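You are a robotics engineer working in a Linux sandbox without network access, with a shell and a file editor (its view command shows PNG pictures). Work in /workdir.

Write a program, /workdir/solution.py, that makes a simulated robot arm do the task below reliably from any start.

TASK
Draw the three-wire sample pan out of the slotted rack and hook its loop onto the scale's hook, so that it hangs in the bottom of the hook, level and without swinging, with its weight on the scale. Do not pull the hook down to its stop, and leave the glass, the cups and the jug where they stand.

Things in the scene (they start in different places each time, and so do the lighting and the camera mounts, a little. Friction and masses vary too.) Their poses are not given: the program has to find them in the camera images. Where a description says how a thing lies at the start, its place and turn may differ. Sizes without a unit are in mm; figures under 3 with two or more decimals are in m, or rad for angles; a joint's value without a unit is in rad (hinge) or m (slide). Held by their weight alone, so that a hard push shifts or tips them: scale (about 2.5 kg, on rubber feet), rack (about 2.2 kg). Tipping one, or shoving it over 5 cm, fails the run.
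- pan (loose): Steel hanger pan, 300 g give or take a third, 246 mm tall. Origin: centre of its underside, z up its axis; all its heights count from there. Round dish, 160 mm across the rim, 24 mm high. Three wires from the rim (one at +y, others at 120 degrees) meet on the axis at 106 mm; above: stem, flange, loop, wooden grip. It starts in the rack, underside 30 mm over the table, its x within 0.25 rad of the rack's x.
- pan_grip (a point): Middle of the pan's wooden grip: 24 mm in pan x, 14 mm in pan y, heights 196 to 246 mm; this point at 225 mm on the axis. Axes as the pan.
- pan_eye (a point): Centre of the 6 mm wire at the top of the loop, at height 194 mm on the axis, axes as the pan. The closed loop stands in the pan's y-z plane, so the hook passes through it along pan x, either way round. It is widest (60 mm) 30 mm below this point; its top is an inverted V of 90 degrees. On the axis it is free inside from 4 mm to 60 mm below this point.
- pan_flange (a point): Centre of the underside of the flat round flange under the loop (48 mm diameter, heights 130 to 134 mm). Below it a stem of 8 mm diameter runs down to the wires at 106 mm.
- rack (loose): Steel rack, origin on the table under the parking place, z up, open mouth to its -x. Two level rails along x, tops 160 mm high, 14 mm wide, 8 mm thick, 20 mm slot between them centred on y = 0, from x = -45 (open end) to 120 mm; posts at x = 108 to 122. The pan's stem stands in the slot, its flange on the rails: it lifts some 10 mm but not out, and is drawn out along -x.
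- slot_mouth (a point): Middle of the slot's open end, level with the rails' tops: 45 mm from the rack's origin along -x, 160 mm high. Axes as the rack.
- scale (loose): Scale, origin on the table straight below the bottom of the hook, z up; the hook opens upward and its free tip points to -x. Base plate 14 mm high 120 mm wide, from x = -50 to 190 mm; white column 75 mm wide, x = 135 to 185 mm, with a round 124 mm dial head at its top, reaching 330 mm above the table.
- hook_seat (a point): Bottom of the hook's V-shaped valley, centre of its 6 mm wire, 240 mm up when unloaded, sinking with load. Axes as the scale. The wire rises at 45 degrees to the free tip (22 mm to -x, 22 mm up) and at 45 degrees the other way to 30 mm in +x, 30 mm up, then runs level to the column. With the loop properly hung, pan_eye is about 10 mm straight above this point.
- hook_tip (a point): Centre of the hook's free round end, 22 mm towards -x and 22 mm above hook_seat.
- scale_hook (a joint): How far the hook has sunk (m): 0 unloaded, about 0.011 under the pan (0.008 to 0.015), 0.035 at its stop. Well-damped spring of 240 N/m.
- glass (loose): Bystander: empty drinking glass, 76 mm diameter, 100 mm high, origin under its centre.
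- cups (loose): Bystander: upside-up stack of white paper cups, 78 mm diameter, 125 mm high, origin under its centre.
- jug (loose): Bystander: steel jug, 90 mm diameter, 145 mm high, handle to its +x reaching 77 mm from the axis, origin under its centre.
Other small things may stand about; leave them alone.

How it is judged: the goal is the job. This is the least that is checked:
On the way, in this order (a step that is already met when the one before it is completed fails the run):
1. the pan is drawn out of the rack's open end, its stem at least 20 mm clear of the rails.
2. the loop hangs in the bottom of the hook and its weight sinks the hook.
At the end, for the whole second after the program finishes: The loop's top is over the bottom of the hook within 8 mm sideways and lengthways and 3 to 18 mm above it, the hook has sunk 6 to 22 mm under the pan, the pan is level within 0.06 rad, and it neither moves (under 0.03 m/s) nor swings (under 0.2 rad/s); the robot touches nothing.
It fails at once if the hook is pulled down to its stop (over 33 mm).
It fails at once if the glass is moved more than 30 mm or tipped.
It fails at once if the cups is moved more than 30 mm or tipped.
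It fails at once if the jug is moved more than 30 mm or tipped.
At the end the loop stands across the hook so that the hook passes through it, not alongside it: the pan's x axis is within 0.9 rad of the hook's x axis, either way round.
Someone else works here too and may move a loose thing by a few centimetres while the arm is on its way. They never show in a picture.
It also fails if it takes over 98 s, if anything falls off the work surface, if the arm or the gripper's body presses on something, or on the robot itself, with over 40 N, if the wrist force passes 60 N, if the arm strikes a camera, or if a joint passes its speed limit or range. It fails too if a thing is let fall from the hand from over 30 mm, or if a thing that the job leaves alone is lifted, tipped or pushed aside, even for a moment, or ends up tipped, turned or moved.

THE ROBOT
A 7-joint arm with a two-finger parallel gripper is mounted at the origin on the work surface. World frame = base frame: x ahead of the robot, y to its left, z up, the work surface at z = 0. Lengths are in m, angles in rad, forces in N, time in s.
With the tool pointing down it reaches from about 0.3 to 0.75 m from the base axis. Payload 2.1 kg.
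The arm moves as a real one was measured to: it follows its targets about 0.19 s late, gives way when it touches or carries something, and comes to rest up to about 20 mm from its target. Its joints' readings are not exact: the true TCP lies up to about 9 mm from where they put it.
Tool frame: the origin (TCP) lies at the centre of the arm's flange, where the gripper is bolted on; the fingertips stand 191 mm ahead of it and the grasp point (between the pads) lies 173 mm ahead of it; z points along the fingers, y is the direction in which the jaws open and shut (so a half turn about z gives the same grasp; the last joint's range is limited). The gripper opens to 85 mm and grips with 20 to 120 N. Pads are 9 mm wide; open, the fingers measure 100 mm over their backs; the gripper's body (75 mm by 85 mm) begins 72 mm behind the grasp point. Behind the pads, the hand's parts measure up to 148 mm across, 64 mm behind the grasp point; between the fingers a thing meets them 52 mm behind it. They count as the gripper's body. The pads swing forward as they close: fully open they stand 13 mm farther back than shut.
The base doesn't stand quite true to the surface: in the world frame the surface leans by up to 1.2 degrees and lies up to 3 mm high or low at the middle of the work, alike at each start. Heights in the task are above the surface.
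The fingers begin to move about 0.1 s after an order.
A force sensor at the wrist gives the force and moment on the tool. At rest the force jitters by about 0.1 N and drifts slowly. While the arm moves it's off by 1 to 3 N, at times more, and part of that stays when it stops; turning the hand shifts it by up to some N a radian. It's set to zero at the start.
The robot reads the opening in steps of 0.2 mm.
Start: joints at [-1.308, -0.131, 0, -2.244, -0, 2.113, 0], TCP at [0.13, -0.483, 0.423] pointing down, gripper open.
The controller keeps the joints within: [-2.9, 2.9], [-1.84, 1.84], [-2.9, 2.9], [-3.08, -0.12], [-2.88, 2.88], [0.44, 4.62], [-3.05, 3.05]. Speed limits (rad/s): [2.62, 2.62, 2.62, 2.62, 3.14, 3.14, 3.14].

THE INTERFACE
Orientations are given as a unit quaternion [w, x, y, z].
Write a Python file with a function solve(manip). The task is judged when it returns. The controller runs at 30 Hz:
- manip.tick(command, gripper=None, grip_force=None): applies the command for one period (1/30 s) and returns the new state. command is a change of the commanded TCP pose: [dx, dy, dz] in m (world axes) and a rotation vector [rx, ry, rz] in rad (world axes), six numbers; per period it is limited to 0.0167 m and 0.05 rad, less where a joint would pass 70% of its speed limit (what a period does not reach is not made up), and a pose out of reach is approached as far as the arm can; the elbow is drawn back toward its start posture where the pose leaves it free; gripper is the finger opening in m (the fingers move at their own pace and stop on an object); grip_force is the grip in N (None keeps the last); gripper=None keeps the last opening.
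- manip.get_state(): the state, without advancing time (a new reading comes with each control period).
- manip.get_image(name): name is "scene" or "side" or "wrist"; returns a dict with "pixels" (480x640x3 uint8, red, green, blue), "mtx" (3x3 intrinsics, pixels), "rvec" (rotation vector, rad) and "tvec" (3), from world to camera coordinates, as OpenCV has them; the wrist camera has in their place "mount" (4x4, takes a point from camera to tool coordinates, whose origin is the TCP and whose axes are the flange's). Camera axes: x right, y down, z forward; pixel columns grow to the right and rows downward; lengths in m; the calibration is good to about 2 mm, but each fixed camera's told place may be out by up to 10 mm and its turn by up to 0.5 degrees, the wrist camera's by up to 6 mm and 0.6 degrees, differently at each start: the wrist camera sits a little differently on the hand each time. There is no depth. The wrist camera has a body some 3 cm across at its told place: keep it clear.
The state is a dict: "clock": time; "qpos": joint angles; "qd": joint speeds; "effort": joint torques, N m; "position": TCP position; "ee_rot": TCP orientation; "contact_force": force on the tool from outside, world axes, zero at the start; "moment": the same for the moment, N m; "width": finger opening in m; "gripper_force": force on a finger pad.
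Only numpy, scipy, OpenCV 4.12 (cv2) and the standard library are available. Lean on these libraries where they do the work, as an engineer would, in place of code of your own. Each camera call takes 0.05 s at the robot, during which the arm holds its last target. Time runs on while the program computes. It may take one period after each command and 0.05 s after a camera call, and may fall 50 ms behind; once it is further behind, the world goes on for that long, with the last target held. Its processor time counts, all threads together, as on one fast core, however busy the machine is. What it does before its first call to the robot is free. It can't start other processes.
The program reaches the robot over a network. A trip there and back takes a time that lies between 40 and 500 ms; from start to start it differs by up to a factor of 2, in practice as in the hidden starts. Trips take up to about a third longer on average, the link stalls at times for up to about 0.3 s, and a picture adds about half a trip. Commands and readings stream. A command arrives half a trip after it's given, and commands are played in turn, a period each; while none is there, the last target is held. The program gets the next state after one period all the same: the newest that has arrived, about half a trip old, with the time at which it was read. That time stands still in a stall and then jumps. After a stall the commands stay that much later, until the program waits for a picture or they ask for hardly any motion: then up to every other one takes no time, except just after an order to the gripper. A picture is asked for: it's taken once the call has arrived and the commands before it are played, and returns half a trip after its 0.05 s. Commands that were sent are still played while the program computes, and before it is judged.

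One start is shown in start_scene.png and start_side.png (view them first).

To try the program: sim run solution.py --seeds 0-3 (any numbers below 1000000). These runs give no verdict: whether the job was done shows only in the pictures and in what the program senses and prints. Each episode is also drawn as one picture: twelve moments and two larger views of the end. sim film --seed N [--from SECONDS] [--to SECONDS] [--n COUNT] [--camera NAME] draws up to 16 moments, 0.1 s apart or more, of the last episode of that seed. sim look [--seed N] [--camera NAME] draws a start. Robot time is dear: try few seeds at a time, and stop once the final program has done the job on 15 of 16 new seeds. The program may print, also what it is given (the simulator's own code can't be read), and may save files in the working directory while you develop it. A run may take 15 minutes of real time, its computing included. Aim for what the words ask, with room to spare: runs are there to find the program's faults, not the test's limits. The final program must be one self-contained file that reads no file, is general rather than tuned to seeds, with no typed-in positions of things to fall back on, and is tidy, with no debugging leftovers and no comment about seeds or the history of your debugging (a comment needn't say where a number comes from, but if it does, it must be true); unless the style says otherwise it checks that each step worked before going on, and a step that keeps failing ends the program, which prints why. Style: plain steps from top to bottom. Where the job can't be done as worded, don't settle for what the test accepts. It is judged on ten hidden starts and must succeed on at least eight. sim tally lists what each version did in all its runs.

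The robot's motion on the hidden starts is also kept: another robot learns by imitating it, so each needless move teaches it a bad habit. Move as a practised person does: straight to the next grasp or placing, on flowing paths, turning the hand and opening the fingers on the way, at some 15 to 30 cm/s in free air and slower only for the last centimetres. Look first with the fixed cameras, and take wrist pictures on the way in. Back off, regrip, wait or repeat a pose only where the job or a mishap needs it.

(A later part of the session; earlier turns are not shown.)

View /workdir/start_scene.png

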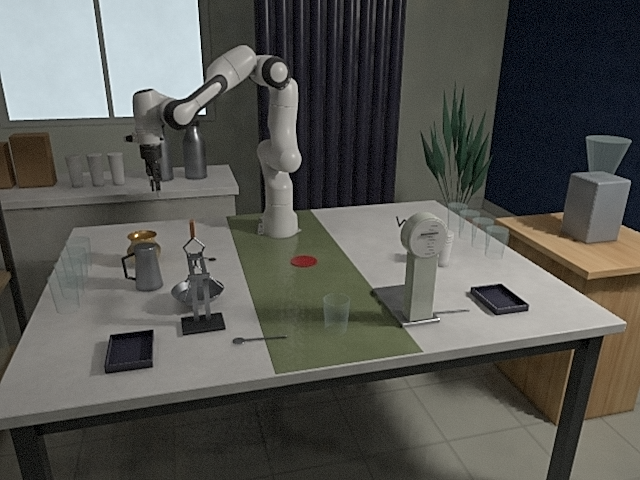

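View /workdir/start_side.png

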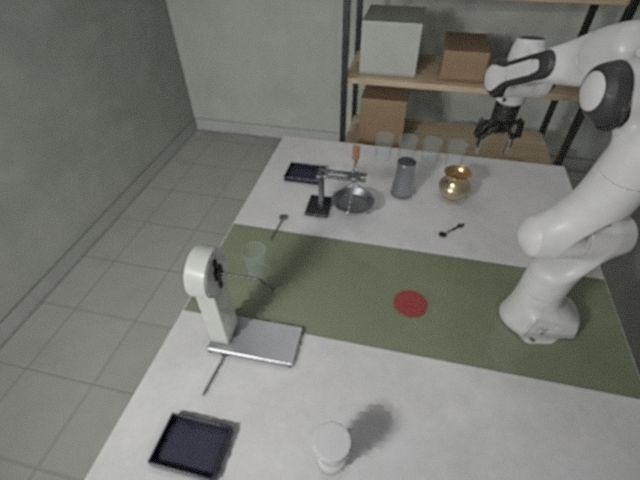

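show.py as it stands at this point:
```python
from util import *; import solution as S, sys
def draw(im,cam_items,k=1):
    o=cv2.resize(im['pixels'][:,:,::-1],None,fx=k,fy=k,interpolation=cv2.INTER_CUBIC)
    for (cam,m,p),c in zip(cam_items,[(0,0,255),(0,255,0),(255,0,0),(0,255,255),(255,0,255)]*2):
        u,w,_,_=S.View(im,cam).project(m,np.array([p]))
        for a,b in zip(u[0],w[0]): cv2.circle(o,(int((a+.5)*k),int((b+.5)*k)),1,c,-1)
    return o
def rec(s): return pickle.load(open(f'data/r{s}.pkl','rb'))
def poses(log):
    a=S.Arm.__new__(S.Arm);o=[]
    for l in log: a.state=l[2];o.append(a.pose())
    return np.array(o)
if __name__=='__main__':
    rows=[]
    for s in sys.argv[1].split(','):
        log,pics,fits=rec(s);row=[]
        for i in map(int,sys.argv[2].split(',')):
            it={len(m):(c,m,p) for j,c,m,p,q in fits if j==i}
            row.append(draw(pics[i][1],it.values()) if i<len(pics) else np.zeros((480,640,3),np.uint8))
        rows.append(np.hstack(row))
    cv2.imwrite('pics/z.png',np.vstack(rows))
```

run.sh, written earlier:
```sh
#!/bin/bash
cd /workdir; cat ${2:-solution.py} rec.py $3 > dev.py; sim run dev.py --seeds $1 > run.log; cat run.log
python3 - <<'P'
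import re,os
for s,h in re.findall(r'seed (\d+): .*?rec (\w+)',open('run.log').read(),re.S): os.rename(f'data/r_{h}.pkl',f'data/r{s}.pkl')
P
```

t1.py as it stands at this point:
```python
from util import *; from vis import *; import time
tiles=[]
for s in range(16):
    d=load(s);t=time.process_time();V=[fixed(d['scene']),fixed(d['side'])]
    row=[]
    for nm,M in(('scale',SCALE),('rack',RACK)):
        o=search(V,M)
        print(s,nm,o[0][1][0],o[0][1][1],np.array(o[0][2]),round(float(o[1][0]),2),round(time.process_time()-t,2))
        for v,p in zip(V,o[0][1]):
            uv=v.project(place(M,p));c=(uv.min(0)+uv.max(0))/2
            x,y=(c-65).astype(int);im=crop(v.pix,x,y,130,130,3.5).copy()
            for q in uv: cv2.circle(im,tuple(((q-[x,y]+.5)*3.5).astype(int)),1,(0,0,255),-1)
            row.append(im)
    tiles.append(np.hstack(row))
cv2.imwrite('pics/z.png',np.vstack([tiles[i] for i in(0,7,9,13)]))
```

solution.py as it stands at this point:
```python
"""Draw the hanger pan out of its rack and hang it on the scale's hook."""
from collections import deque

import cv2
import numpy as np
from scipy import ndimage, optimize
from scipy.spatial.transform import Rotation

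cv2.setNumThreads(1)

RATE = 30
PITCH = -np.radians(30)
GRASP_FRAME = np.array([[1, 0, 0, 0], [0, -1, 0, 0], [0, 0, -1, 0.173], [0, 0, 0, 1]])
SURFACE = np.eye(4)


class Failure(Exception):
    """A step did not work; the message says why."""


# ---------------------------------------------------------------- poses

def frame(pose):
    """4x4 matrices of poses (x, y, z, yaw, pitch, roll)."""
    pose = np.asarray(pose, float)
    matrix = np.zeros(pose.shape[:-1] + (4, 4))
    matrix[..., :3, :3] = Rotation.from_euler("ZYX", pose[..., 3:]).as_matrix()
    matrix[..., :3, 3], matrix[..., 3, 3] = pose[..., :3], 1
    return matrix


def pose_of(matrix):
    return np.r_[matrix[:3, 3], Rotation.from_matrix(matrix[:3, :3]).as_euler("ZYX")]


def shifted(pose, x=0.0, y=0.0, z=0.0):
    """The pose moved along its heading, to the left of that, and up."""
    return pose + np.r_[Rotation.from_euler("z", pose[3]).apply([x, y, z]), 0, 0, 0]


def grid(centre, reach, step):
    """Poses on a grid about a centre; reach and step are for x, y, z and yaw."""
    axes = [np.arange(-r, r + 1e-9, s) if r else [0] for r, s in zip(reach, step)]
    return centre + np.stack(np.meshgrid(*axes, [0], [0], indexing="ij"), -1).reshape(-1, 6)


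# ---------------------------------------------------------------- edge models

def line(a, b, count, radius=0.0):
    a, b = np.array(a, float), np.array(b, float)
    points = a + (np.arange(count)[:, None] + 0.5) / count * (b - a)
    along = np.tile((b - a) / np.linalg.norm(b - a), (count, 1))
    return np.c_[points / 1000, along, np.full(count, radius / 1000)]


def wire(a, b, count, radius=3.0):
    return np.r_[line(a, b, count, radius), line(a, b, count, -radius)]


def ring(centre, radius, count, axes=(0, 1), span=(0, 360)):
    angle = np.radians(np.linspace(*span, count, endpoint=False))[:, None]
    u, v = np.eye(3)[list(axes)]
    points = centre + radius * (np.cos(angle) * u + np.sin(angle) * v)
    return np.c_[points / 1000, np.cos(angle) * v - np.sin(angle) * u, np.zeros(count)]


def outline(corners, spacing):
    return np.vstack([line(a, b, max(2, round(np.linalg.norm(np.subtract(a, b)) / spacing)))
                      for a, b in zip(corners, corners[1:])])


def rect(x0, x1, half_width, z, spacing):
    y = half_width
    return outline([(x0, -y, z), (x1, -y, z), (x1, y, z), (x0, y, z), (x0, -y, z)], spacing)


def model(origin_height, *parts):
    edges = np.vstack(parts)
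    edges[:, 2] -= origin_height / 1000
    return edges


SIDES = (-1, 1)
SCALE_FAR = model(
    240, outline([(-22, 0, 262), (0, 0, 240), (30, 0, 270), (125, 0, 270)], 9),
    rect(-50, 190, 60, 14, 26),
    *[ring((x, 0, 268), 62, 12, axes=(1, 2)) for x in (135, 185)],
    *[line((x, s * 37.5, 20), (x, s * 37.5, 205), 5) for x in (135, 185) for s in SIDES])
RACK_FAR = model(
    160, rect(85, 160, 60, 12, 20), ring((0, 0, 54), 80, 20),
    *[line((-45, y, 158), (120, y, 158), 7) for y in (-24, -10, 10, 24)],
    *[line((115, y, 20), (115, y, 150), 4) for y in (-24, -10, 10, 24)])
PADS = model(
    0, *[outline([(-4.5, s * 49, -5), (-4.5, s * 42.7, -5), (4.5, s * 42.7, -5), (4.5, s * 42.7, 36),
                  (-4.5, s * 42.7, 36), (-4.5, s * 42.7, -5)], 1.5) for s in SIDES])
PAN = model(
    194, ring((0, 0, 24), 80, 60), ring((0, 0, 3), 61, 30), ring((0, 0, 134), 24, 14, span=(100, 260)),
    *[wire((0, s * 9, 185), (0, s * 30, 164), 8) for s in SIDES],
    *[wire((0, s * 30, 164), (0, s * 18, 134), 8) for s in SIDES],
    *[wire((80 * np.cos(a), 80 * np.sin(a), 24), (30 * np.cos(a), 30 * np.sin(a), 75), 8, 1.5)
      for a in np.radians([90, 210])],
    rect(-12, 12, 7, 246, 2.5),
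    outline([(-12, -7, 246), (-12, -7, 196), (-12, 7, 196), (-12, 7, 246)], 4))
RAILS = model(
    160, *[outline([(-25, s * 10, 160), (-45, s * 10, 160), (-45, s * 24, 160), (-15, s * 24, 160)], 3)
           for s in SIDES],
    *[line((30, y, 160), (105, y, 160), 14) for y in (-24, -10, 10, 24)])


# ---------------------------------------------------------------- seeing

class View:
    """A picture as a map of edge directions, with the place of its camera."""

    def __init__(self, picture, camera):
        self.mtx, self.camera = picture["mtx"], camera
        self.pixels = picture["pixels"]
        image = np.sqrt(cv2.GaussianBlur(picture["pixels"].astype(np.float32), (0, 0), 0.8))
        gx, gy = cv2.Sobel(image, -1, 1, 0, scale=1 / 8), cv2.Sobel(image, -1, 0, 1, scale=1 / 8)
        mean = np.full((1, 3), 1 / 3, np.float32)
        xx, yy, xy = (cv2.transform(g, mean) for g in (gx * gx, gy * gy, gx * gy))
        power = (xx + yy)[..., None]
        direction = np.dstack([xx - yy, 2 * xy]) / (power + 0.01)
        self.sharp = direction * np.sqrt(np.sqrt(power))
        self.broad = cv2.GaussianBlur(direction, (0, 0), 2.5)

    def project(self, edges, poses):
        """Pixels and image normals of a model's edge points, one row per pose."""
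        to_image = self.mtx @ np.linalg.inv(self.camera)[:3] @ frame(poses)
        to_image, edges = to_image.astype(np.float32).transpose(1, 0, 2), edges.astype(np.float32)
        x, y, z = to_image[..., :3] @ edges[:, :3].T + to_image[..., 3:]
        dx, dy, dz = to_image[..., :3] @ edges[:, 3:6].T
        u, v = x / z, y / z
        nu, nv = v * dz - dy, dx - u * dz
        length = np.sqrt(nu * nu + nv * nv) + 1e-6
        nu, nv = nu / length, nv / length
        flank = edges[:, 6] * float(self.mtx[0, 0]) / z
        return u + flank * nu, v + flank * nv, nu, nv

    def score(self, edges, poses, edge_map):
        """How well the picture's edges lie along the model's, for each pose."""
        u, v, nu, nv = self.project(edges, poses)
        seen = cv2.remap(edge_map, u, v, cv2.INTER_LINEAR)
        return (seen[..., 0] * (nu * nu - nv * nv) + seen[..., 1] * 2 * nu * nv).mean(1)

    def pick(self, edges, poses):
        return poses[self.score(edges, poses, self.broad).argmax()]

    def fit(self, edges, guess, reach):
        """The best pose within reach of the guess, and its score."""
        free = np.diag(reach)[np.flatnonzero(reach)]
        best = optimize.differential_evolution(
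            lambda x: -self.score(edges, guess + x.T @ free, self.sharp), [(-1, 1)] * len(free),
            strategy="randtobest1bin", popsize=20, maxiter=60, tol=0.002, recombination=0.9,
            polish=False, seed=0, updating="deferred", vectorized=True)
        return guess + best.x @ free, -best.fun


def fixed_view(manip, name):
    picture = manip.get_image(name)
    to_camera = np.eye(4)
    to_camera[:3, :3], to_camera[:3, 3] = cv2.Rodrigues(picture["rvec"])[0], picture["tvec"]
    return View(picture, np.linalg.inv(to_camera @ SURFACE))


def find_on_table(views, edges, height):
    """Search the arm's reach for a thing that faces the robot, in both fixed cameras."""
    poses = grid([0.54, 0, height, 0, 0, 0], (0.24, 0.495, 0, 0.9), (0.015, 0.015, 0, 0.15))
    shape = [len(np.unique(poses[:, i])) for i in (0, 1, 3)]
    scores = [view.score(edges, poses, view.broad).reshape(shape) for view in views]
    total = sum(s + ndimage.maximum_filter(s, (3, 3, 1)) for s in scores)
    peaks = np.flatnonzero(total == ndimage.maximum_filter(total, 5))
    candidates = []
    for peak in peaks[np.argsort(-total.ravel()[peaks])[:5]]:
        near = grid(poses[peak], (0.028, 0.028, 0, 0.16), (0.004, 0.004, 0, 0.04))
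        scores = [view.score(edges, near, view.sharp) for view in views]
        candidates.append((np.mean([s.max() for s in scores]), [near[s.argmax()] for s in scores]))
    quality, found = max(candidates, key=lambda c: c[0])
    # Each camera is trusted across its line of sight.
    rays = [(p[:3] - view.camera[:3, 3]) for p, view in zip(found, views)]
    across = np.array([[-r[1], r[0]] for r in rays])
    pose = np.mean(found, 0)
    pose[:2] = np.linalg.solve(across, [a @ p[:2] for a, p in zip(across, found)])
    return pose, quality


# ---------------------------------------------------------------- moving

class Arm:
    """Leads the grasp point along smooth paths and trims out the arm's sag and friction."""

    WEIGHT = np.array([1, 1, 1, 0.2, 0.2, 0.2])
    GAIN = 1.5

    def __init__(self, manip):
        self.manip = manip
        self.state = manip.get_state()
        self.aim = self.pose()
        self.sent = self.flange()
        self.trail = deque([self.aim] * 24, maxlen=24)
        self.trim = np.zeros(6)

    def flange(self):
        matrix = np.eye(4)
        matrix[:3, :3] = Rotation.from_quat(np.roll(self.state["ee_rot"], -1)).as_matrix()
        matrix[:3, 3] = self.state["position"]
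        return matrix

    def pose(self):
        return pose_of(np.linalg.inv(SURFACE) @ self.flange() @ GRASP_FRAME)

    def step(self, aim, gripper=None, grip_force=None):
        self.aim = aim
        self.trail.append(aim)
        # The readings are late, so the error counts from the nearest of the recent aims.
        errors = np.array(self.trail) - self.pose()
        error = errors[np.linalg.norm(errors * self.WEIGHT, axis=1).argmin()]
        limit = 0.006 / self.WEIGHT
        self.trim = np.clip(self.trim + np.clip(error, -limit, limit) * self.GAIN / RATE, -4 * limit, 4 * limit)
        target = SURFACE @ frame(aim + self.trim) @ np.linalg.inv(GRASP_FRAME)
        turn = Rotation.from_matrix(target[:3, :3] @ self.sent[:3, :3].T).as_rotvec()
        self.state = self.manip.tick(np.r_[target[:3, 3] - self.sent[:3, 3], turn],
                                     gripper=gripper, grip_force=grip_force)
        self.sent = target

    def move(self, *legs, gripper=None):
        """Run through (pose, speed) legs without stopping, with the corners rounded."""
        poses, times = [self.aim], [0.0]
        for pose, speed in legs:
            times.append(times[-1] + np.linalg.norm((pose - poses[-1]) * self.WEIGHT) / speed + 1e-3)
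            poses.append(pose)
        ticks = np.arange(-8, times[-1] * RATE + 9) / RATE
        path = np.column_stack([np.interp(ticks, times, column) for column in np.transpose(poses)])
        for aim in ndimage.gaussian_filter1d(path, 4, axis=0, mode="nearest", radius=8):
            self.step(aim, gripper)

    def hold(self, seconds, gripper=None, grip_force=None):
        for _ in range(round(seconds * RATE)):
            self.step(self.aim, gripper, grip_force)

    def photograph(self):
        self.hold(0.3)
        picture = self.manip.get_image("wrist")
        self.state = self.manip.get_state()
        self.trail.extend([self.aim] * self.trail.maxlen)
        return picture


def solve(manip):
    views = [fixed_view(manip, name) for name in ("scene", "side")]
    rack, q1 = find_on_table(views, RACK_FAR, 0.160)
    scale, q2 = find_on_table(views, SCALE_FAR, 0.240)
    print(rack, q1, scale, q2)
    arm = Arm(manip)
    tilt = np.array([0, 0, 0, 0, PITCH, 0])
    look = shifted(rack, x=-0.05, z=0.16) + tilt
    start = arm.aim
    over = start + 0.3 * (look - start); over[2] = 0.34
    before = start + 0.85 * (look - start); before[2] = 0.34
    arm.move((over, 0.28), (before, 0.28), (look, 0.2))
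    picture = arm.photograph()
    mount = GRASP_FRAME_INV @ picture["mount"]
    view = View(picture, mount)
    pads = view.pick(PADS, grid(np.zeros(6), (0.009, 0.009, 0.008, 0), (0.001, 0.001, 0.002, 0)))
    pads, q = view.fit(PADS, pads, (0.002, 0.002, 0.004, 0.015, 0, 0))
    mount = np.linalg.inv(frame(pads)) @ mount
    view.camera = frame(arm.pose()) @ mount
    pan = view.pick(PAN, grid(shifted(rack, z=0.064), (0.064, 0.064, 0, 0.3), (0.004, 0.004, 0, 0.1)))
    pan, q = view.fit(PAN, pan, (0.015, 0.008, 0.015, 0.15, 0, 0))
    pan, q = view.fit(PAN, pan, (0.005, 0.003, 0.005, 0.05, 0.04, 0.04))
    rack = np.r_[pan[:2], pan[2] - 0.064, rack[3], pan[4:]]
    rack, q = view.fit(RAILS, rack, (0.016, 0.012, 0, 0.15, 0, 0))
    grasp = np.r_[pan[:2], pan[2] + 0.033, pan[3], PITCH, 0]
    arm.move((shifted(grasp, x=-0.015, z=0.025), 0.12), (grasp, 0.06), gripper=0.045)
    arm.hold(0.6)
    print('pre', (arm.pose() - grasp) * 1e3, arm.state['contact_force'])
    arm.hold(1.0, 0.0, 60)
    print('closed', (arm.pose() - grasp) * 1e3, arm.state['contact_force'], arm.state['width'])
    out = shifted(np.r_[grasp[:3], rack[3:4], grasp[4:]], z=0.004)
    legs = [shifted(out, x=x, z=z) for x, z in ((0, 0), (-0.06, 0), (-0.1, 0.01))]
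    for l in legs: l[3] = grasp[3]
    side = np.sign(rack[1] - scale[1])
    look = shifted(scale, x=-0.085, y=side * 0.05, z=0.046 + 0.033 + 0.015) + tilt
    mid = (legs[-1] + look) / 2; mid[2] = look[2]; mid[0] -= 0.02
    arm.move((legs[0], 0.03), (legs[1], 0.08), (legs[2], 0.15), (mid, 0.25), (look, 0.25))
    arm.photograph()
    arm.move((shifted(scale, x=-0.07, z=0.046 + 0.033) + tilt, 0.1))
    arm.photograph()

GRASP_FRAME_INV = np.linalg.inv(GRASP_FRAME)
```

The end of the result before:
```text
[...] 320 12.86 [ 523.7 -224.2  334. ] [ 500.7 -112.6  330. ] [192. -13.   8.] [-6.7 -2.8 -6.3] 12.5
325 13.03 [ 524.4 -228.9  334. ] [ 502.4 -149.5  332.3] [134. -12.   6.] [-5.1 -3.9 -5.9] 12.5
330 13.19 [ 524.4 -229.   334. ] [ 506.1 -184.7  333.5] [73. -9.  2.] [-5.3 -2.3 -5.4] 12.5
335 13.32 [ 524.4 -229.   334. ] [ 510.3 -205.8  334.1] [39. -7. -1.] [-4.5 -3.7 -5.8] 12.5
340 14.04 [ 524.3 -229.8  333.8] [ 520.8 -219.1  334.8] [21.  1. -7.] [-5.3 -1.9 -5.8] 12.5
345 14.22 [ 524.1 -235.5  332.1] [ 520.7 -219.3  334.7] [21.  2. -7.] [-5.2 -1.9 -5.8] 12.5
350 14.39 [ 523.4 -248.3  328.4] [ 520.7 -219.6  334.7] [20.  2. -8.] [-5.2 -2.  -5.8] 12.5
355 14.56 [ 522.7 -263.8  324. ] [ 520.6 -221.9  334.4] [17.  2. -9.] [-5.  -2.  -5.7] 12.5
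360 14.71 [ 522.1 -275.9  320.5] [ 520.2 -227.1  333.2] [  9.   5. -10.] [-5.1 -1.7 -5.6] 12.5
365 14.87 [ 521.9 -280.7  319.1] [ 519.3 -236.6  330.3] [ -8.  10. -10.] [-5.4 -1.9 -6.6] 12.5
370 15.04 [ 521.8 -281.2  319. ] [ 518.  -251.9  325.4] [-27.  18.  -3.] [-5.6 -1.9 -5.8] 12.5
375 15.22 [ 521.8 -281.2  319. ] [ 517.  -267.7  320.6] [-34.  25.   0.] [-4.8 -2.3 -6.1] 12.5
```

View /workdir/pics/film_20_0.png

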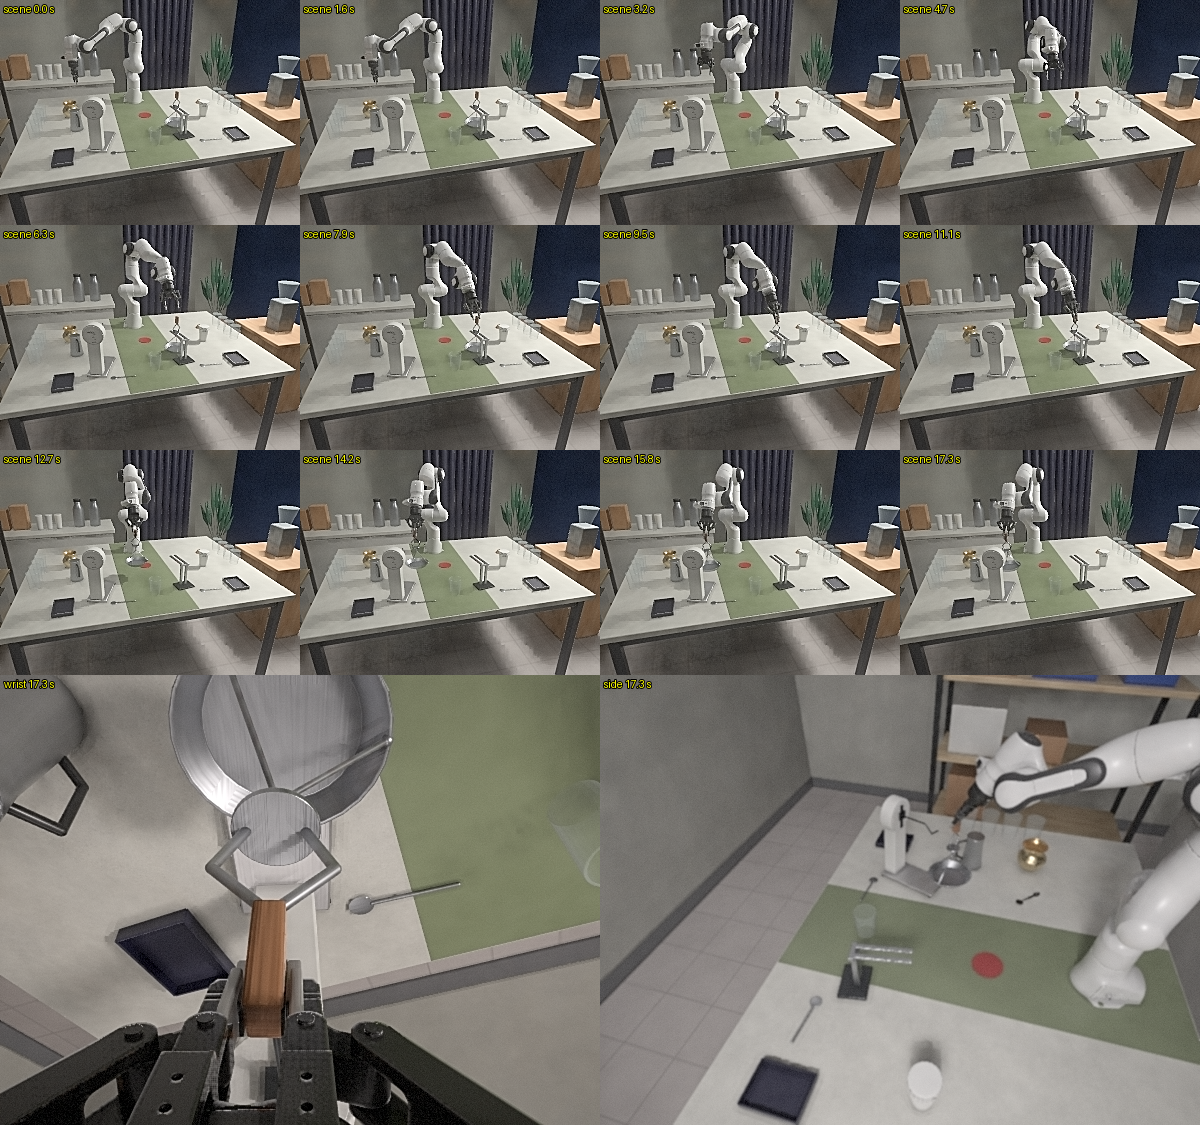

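```bash
cd /workdir; python3 - <<'E'
s=open('solution.py').read()
s=s.replace('''

# ---------------------------------------------------------------- seeing
''','''HOOK = model(
    240, wire((-22, 0, 262), (0, 0, 240), 6), wire((0, 0, 240), (30, 0, 270), 20))
SCALE = np.r_[HOOK, model(
    240, wire((30, 0, 270), (70, 0, 270), 8), rect(-50, 190, 60, 14, 7),
    outline([(135, -37.5, 200), (135, -37.5, 14), (135, 37.5, 14), (135, 37.5, 200)], 7))]
FINGERS = np.array([(-8, s * y, z) for s in SIDES for y, z in ((16, -19), (30, 30))]) / 1000
LINKS = np.array([(-20, s * y, z) for s in SIDES for y, z in ((42, 32), (75, 64), (60, 110))]) / 1000


# ---------------------------------------------------------------- seeing
''')
s=s.replace('''    def pick(self''','''    def blank(self, points, pose):
        """Forget the edges within the outline of something that stands in front."""
        seen = (np.c_[points, np.ones(len(points))] @ (self.mtx @ np.linalg.inv(self.camera)[:3] @ frame(pose)).T)
        hull = cv2.convexHull((seen[:, :2] / seen[:, 2:]).astype(np.int32))
        for edge_map in (self.sharp, self.broad):
            cv2.fillConvexPoly(edge_map, hull, 0)
            cv2.polylines(edge_map, [hull], True, 0, thickness=10)

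    def pick(self''')
open('solution.py','w').write(s)
E
cat > t3.py <<'E'
from show import *; from solution import *
rows=[]
for s,sc in((0,[ 0.5878,-0.3045,0.24,-0.34,0,0]),(1,[0.6041,0.2998,0.24,0.32,0,0])):
    log,pics,fits=rec(s);_,im,st,n=pics[3]
    a=Arm.__new__(Arm);a.state=st;hand=a.pose()
    mount=np.linalg.inv(frame(fits[0][3]))@GRASP_FRAME_INV@im['mount']
    v=View(im,frame(hand)@mount)
    g=np.r_[hand[:2],hand[2]-.036,hand[3],0,0]
    p,q=v.fit(PAN,g,(.008,.004,.008,.04,.04,.04));p,q=v.fit(PAN,p,(.002,.002,.002,.02,.01,.01));print(hand,p-hand,q)
    v.blank(PAN[:,:3],p);v.blank(FINGERS,hand);v.blank(LINKS,hand)
    c=v.pick(SCALE,grid(np.array(sc),(.06,.06,0,.2),(.004,.004,0,.04)));print(c)
    c,q=v.fit(SCALE,c,(.012,.006,.012,.05,0,0));print(c,q)
    c,q=v.fit(SCALE,c,(.005,.003,.005,.03,.03,.03));print(c,q)
    o=draw(im,[(v.camera,PAN,p),(v.camera,SCALE,c)],2)
    e=cv2.resize(np.clip(np.linalg.norm(v.sharp,axis=2)*250,0,255).astype(np.uint8),None,fx=2,fy=2)
    rows.append(np.hstack([o[:,200:1100],cv2.cvtColor(e,cv2.COLOR_GRAY2BGR)[:,100:1100]]))
cv2.imwrite('pics/z.png',np.vstack(rows))
E
python3 t3.py
```

View /workdir/pics/z.png

```text
[ 0.5205 -0.2192  0.3346 -0.3193 -0.5225 -0.0068] [-0.001   0.0003 -0.0387 -0.0221  0.5575  0.0026] 0.5207929015159607
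[ 0.6078 -0.3165  0.24   -0.34    0.      0.    ]
[ 0.6169 -0.3223  0.2297 -0.3258  0.      0.    ] 0.1727624535560608
[ 0.6146 -0.3198  0.2308 -0.3307  0.0131 -0.0061] 0.1857282668352127
[ 0.5272  0.2176  0.3359  0.3001 -0.5293  0.0002] [-0.0026 -0.0012 -0.0413  0.0071  0.5659 -0.0027] 0.5471141934394836
[0.6241 0.2998 0.24   0.32   0.     0.    ]
[0.6265 0.3018 0.2373 0.3139 0.     0.    ] 0.15724435448646545
[ 0.6309  0.3036  0.2324  0.3248  0.0246 -0.0137] 0.18647995591163635
```

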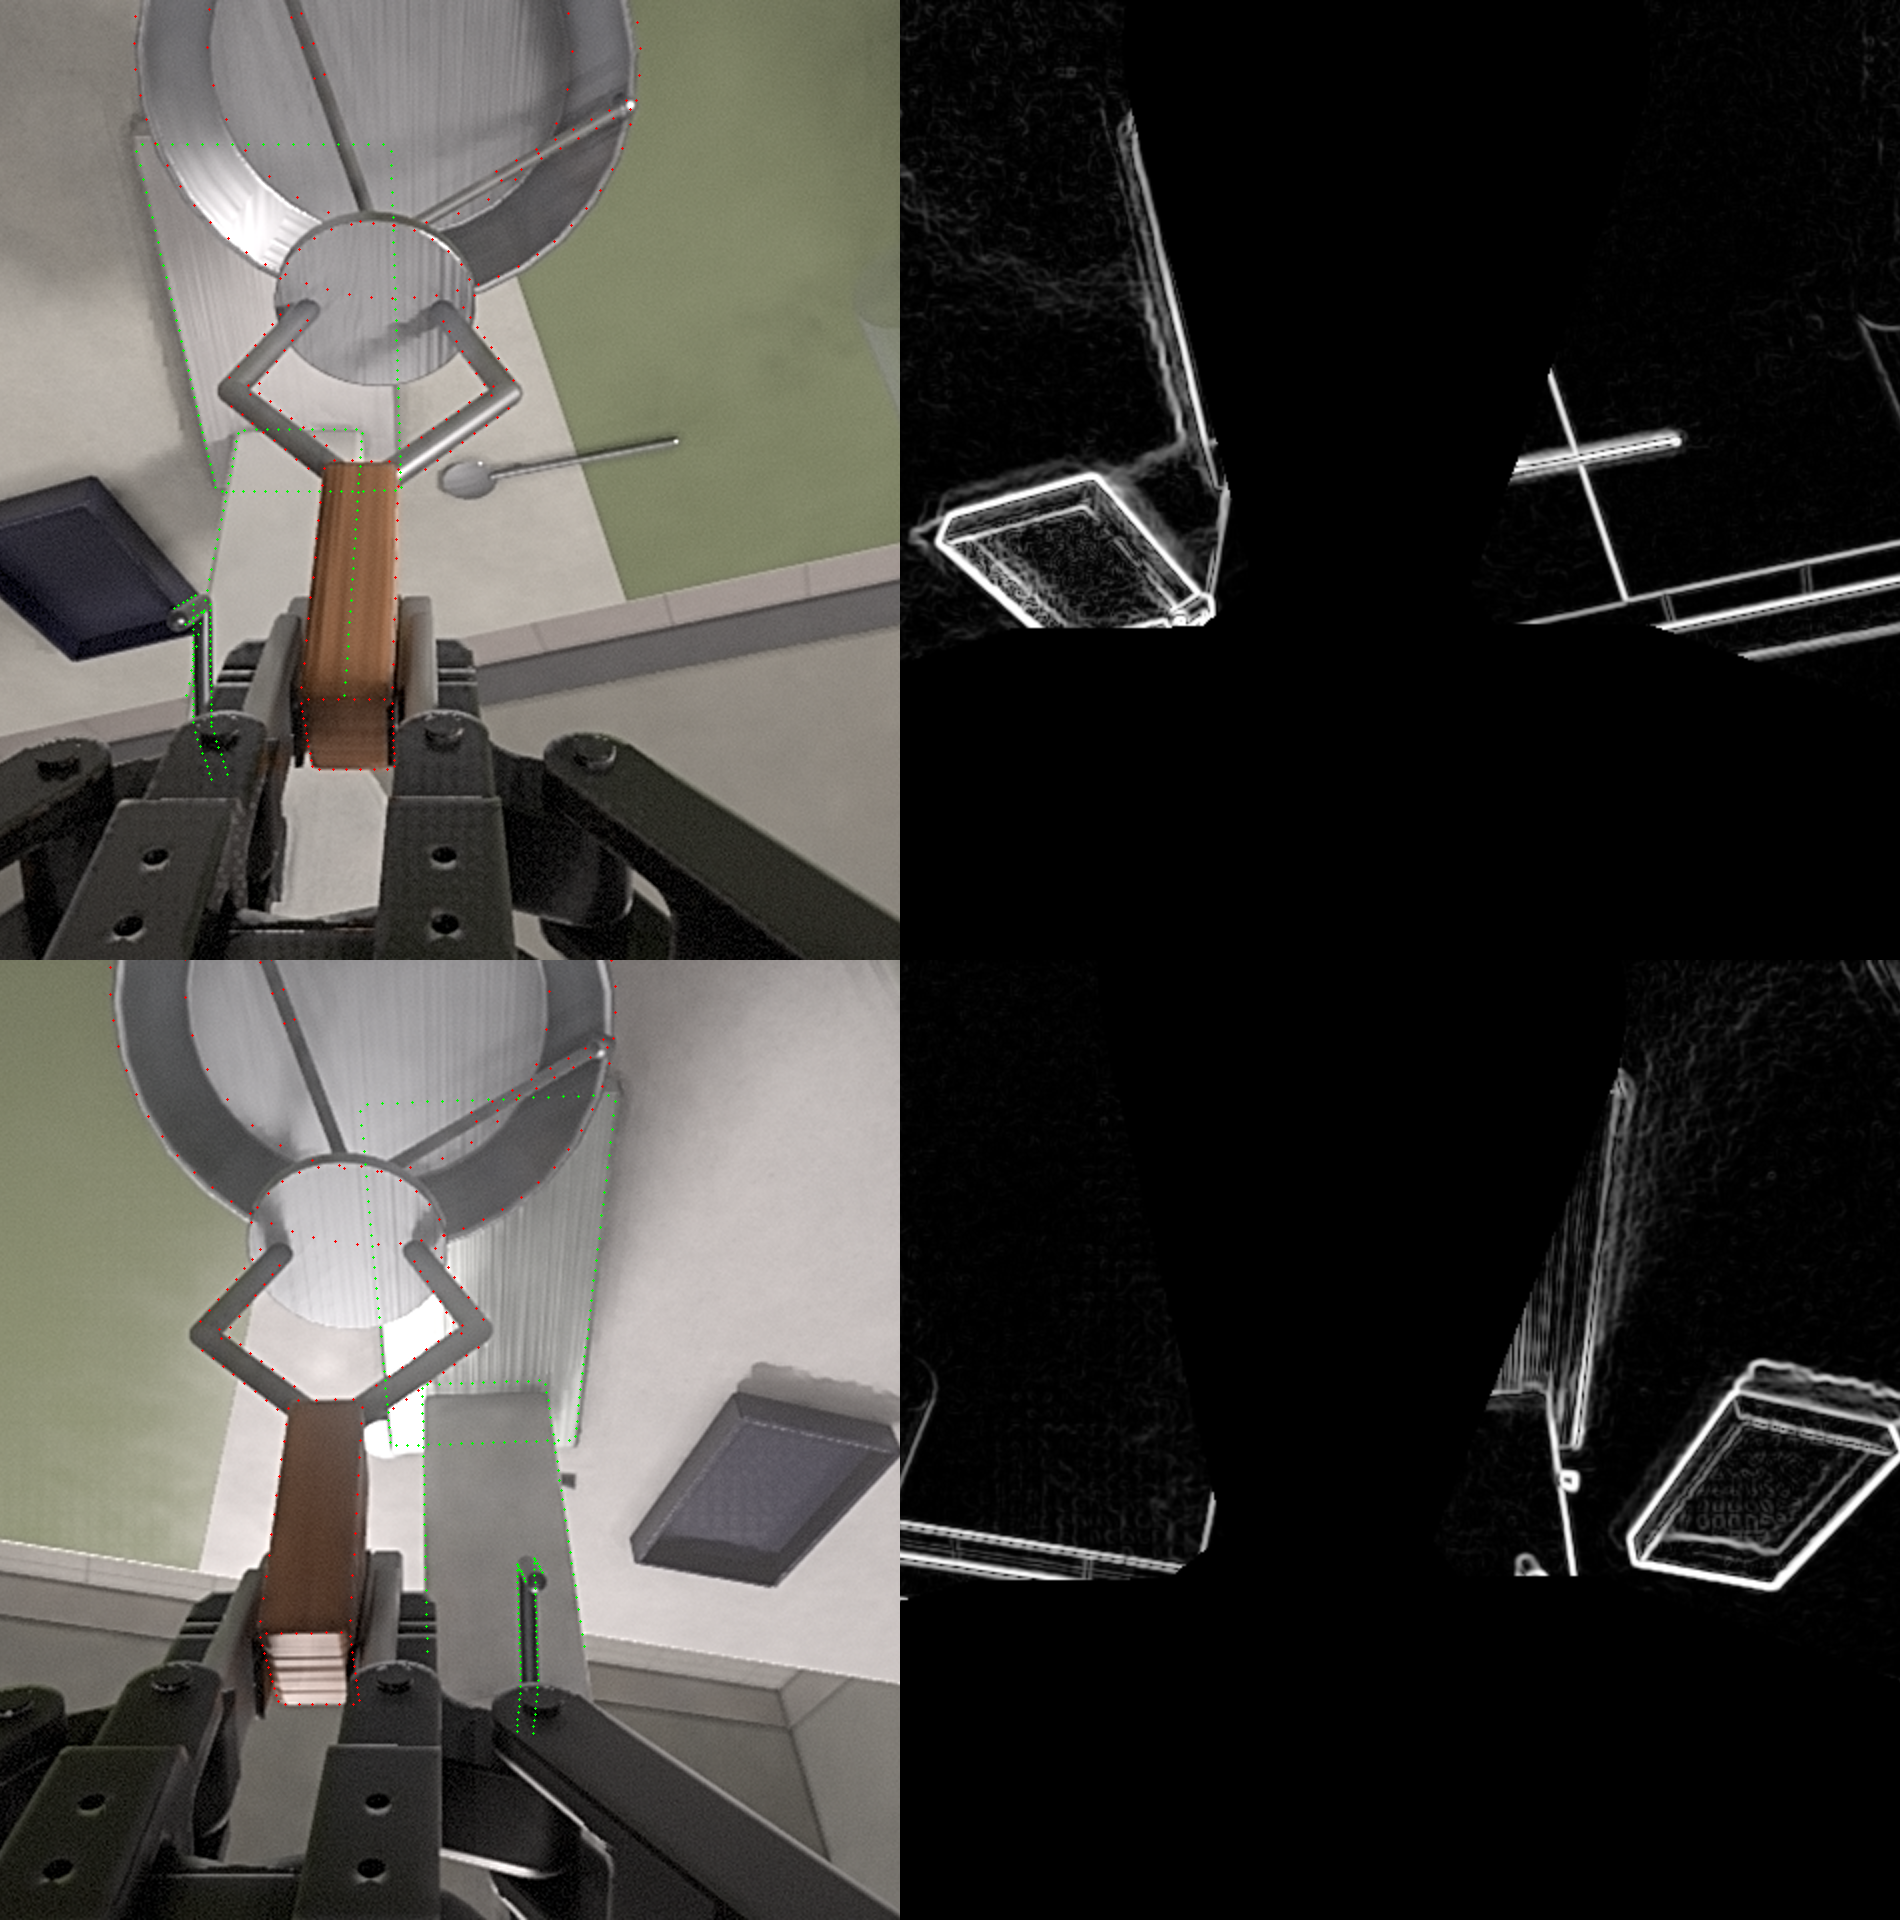

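```bash
cd /workdir; python3 - <<'E'
s=open('solution.py').read()
s=s.replace('''((16, -19), (30, 30))''','((16, -19), (26, 25))').replace('[(-8, s * y','[(-5, s * y').replace('[(-20, s * y, z) for s in SIDES for y, z in ((42, 32), (75, 64), (60, 110))]','[(-14, s * y, z) for s in SIDES for y, z in ((45, 50), (70, 85), (30, 110))]')
s=s.replace('ring((0, 0, 134), 24, 14, span=(100, 260))','ring((0, 0, 134), 24, 24)')
s=s.replace('def step(self, aim, gripper=None, grip_force=None):','def step(self, aim, gripper=None, grip_force=None, gain=GAIN):').replace('self.GAIN','gain')
s=s.replace('''    def hold(self, seconds, gripper=None, grip_force=None):
        for _ in range(round(seconds * RATE)):
            self.step(self.aim, gripper, grip_force)''','''    def hold(self, seconds, gripper=None, grip_force=None, gain=GAIN):
        for _ in range(round(seconds * RATE)):
            self.step(self.aim, gripper, grip_force, gain)

    def accept(self):
        """Take the pose the hand has as the aim, without moving it."""
        pose = self.pose()
        self.trim += self.aim - pose
        self.aim = pose
        self.trail.extend([pose] * self.trail.maxlen)''')
a=s.index("    arm.hold(0.6)\n")
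s=s[:a]+'''    arm.hold(0.3)
    arm.hold(1.0, 0.0, 60, gain=0)
    print('closed', (arm.pose() - grasp) * 1e3, arm.state['contact_force'], arm.state['width'])
    arm.accept()
    grasp = arm.aim
    arm.trim[2] += 0.005
    empty = arm.state['contact_force']
    out = shifted(np.r_[grasp[:3], rack[3:4], grasp[4:]], z=0.004)
    legs = [shifted(out, x=x, z=z) for x, z in ((0, 0), (-0.06, 0), (-0.1, 0.01))]
    for l in legs: l[3] = grasp[3]
    side = np.sign(rack[1] - scale[1])
    look = shifted(scale, x=-0.075, y=side * 0.10, z=0.046 + 0.036 + 0.035) + tilt
    mid = (legs[-1] + look) / 2; mid[2] = look[2] - 0.02; mid[0] -= 0.02
    arm.move((legs[0], 0.02), (legs[1], 0.08), (legs[2], 0.15), (mid, 0.25), (look, 0.25))
    picture = arm.photograph()
    hand = arm.pose()
    view = View(picture, frame(hand) @ mount)
    pan = pose_of(frame(hand) @ np.linalg.inv(frame(grasp)) @ frame(pan))
    print('expect', pan)
    pan, q = view.fit(PAN, pan, (0.008, 0.006, 0.008, 0.05, 0.04, 0.04))
    pan, q = view.fit(PAN, pan, (0.002, 0.002, 0.002, 0.02, 0.01, 0.01))
    held = np.linalg.inv(frame(hand)) @ frame(pan)
    view.blank(PAN[PAN[:, 2] < -0.1, :3], pan)
    view.blank(PAN[PAN[:, 2] > -0.1, :3], pan)
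    view.blank(FINGERS, hand)
    view.blank(LINKS, hand)
    scale = view.pick(SCALE, grid(scale, (0.064, 0.064, 0, 0.2), (0.004, 0.004, 0, 0.04)))
    scale, q = view.fit(SCALE, scale, (0.014, 0.008, 0.012, 0.05, 0, 0))
    scale, q = view.fit(SCALE, scale, (0.005, 0.003, 0.005, 0.03, 0.03, 0.03))

    def eye_at(x, z):
        pose = shifted(np.r_[scale[:4], PITCH, 0], x=x, z=z)
        pose[:3] -= frame(pose)[:3, :3] @ held[:3, 3]
        return pose
    arm.move((eye_at(-0.065, 0.046), 0.15), (eye_at(-0.018, 0.046), 0.05), (eye_at(0, 0.03), 0.04))
    picture = arm.photograph()
    view = View(picture, frame(arm.pose()) @ mount)
    print('eye', pose_of(frame(arm.pose()) @ held))
    view.fit(PAN, pose_of(frame(arm.pose()) @ held), (0.002, 0.002, 0.002, 0.02, 0.01, 0.01))
    view.fit(HOOK, scale, (0.01, 0.01, 0, 0, 0, 0))
    print('force', empty, arm.state['contact_force'])
    arm.move((eye_at(0, -0.003), 0.03))
    arm.hold(0.7)
    print('force', arm.state['contact_force'], pose_of(frame(arm.pose()) @ held))
    picture = arm.photograph()
    view = View(picture, frame(arm.pose()) @ mount)
    pan, q = view.fit(PAN, pose_of(frame(arm.pose()) @ held), (0.002, 0.002, 0.002, 0.02, 0.02, 0.02))
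    arm.hold(0.7, 0.045, gain=0)
    arm.move((shifted(arm.aim, x=-0.03, z=0.055), 0.15))
    for i in range(5):
        picture = manip.get_image('wrist'); arm.state = manip.get_state()
        view = View(picture, frame(arm.pose()) @ mount)
        pan, q = view.fit(PAN, pan, (0.008, 0.008, 0.008, 0.1, 0.06, 0.06))

GRASP_FRAME_INV = np.linalg.inv(GRASP_FRAME)
'''
open('solution.py','w').write(s)
E
./run.sh 0-2; python3 show.py 0,1,2 3,4,7
```

View /workdir/pics/z.png

```text
seed 0: ran (28.22 s, 2.76 s of it while the program computed)
  peaks (forces smoothed over 0.04 s; joint_speed as a share of its limit): {'wrist_N': 3.3, 'joint_speed': 0.27}
  printed:
    [0.5914 0.1858 0.16   0.19   0.     0.    ] 0.5348658 [ 0.5878 -0.3045  0.24   -0.34    0.      0.    ] 0.36341348
       fit 2 140 [0.0038 0.0014 0.0045 0.0069 0.     0.    ] 0.866
       fit 2 270 [0.6086 0.1831 0.2275 0.3723 0.     0.    ] 0.465
       fit 2 270 [ 0.6122  0.1847  0.2249  0.3615  0.0196 -0.008 ] 0.548
       fit 2 100 [ 0.6025  0.181   0.1609  0.163   0.0196 -0.008 ] 0.543
    closed [-0.6591  1.6816  4.0093  7.116  -3.1914 -2.8721] [-7.6556 -5.6877 -2.4186] 0.012533
    expect [ 0.5483 -0.1804  0.3184 -0.3398  0.0307 -0.0046]
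       fit 3 270 [ 0.5466 -0.1781  0.3172 -0.3438  0.0247 -0.0043] 0.505
       fit 3 270 [ 0.5466 -0.1781  0.3172 -0.344   0.0244 -0.0043] 0.505
       fit 3 235 [ 0.6093 -0.3196  0.235  -0.3291  0.      0.    ] 0.46
       fit 3 235 [ 0.608  -0.3179  0.2377 -0.3265  0.0155 -0.0027] 0.469
    eye [ 0.609  -0.3202  0.2674 -0.3306  0.0147 -0.0088]
       fit 4 270 [ 0.6081 -0.3199  0.2683 -0.3502  0.0078 -0.0057] 0.457
       fit 4 52 [ 0.6008 -0.3119  0.2377 -0.3265  0.0155 -0.0027] 0.972
    force [-7.6556 -5.6877 -2.4186] [-5.0827 -2.2665 -5.6264]
    force [-6.438  -0.4829 -2.1701] [ 0.6104 -0.3176  0.2423 -0.3392  0.0119 -0.003 ]
       fit 5 270 [ 0.6084 -0.3167  0.2365 -0.3236  0.0206  0.005 ] 0.461
       fit 6 270 [ 0.6006 -0.314   0.2364 -0.3374  0.0211  0.0005] 0.503
       fit 7 270 [ 0.6052 -0.3168  0.2352 -0.3196  0.0229 -0.0037] 0.505
       fit 8 270 [ 0.6053 -0.3169  0.2351 -0.3204  0.0241 -0.0033] 0.504
       fit 9 270 [ 0.6051 -0.3168  0.2353 -0.3215  0.0238 -0.0035] 0.506
       fit 10 270 [ 0.605  -0.3168  0.2354 -0.3227  0.0246 -0.0033] 0.507
    rec c25bfc
seed 1: ran (27.7 s, 2.09 s of it while the program computed)
  peaks (forces smoothed over 0.04 s; joint_speed as a share of its limit): {'wrist_N': 4.76, 'joint_speed': 0.18}
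  printed:
    [ 0.6839 -0.1977  0.16   -0.06    0.      0.    ] 0.45086145 [0.6041 0.2998 0.24   0.32   0.     0.    ] 0.43911988
       fit 2 140 [ 0.0031 -0.0046  0.0033  0.0077  0.      0.    ] 0.924
       fit 2 270 [ 0.6934 -0.2076  0.2246 -0.1284  0.      0.    ] 0.497
       fit 2 270 [ 0.6955 -0.2078  0.2228 -0.1543  0.0078 -0.0124] 0.633
       fit 2 100 [ 0.6964 -0.2094  0.1588 -0.0602  0.0078 -0.0124] 0.614
    closed [ 1.8592  0.0206  3.6245  2.2877 -0.9916 -0.421 ] [-0.7502  5.4818  2.081 ] 0.012382
    expect [ 0.5516  0.1793  0.3195  0.3118  0.0101 -0.0037]
       fit 3 270 [0.5506 0.1789 0.3155 0.3195 0.0381 0.0072] 0.563
       fit 3 270 [0.5504 0.1789 0.3156 0.3198 0.0367 0.0069] 0.563
       fit 3 235 [0.6243 0.3019 0.2361 0.2997 0.     0.    ] 0.554
       fit 3 235 [ 0.6246  0.302   0.2361  0.3041  0.0042 -0.0054] 0.565
    eye [0.6246 0.3054 0.2671 0.3116 0.0255 0.0026]
       fit 4 270 [0.6238 0.3052 0.2678 0.3105 0.0161 0.0022] 0.516
       fit 4 52 [ 0.6241  0.2996  0.2361  0.3041  0.0042 -0.0054] 0.416
    force [-0.7502  5.4818  2.081 ] [-1.5054  5.7876 -1.722 ]
    force [-5.4642  4.7532  2.8365] [ 0.6254  0.3027  0.2424  0.3093  0.0384 -0.0032]
       fit 5 270 [ 0.6244  0.3028  0.2382  0.3107  0.0208 -0.0011] 0.51
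       fit 6 270 [ 0.6165  0.2977  0.2413  0.3071  0.0253 -0.0098] 0.475
       fit 7 270 [ 0.6195  0.2998  0.2403  0.3109  0.0193 -0.0116] 0.487
       fit 8 270 [ 0.6197  0.2999  0.24    0.3116  0.0221 -0.0092] 0.485
       fit 9 270 [ 0.6198  0.2999  0.24    0.3142  0.0223 -0.0095] 0.486
       fit 10 270 [ 0.6195  0.2999  0.2402  0.3113  0.02   -0.0097] 0.484
    rec 5ac463
seed 2: ran (26.67 s, 2.5 s of it while the program computed)
  peaks (forces smoothed over 0.04 s; joint_speed as a share of its limit): {'wrist_N': 4.64, 'joint_speed': 0.31}
  printed:
    [ 0.5235  0.1848  0.16   -0.28    0.      0.    ] 0.5567933 [ 0.6106 -0.1733  0.24   -0.26    0.      0.    ] 0.36973572
       fit 2 140 [ 0.0047  0.001   0.0005 -0.0147  0.      0.    ] 0.844
       fit 2 270 [ 0.5205  0.1816  0.2258 -0.3203  0.      0.    ] 0.479
       fit 2 270 [ 0.52    0.182   0.2272 -0.3099  0.018  -0.0046] 0.536
       fit 2 100 [ 0.5157  0.1833  0.1632 -0.2865  0.018  -0.0046] 0.432
    closed [ 3.4244  0.131   2.6172 -0.8035 -3.874   9.9314] [-1.283   1.1375  0.8963] 0.012533
    expect [ 0.5528 -0.0572  0.3204 -0.2585  0.0358 -0.0117]
       fit 3 270 [ 0.5523 -0.0564  0.3188 -0.2484  0.0328 -0.0045] 0.471
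       fit 3 270 [ 0.5522 -0.0564  0.3189 -0.2495  0.0327 -0.0045] 0.471
       fit 3 235 [ 0.6118 -0.1773  0.2424 -0.2546  0.      0.    ] 0.544
       fit 3 235 [ 0.6127 -0.1781  0.2415 -0.256   0.0022  0.0019] 0.547
    eye [ 0.6109 -0.1787  0.2745 -0.2528  0.0163 -0.01  ]
       fit 4 270 [ 0.6105 -0.1783  0.2752 -0.2429  0.0135 -0.0092] 0.448
       fit 4 52 [ 0.6053 -0.1795  0.2415 -0.256   0.0022  0.0019] 0.749
    force [-1.283   1.1375  0.8963] [-0.6751  1.6774 -3.7773]
    force [-2.3538  2.2141 -0.2674] [ 0.6161 -0.1796  0.2461 -0.251   0.0129 -0.0063]
       fit 5 270 [ 0.6134 -0.1789  0.2399 -0.2653  0.0352 -0.0037] 0.451
       fit 6 270 [ 0.6068 -0.1781  0.2327 -0.2626  0.0361 -0.012 ] 0.466
       fit 7 270 [ 0.6114 -0.1798  0.2329 -0.2654  0.0298 -0.0384] 0.456
       fit 8 270 [ 0.6112 -0.1795  0.2327 -0.2543  0.0274 -0.0108] 0.467
       fit 9 270 [ 0.6113 -0.1797  0.233  -0.266   0.0295 -0.0331] 0.463
       fit 10 270 [ 0.6109 -0.1794  0.2335 -0.2587  0.0283 -0.0214] 0.475
    rec fd6abe
seed 0 drawn, picture: /workdir/pics/film_23_0.png
seed 1 drawn, picture: /workdir/pics/film_23_1.png
seed 2 drawn, picture: /workdir/pics/film_23_2.png
3 run
```

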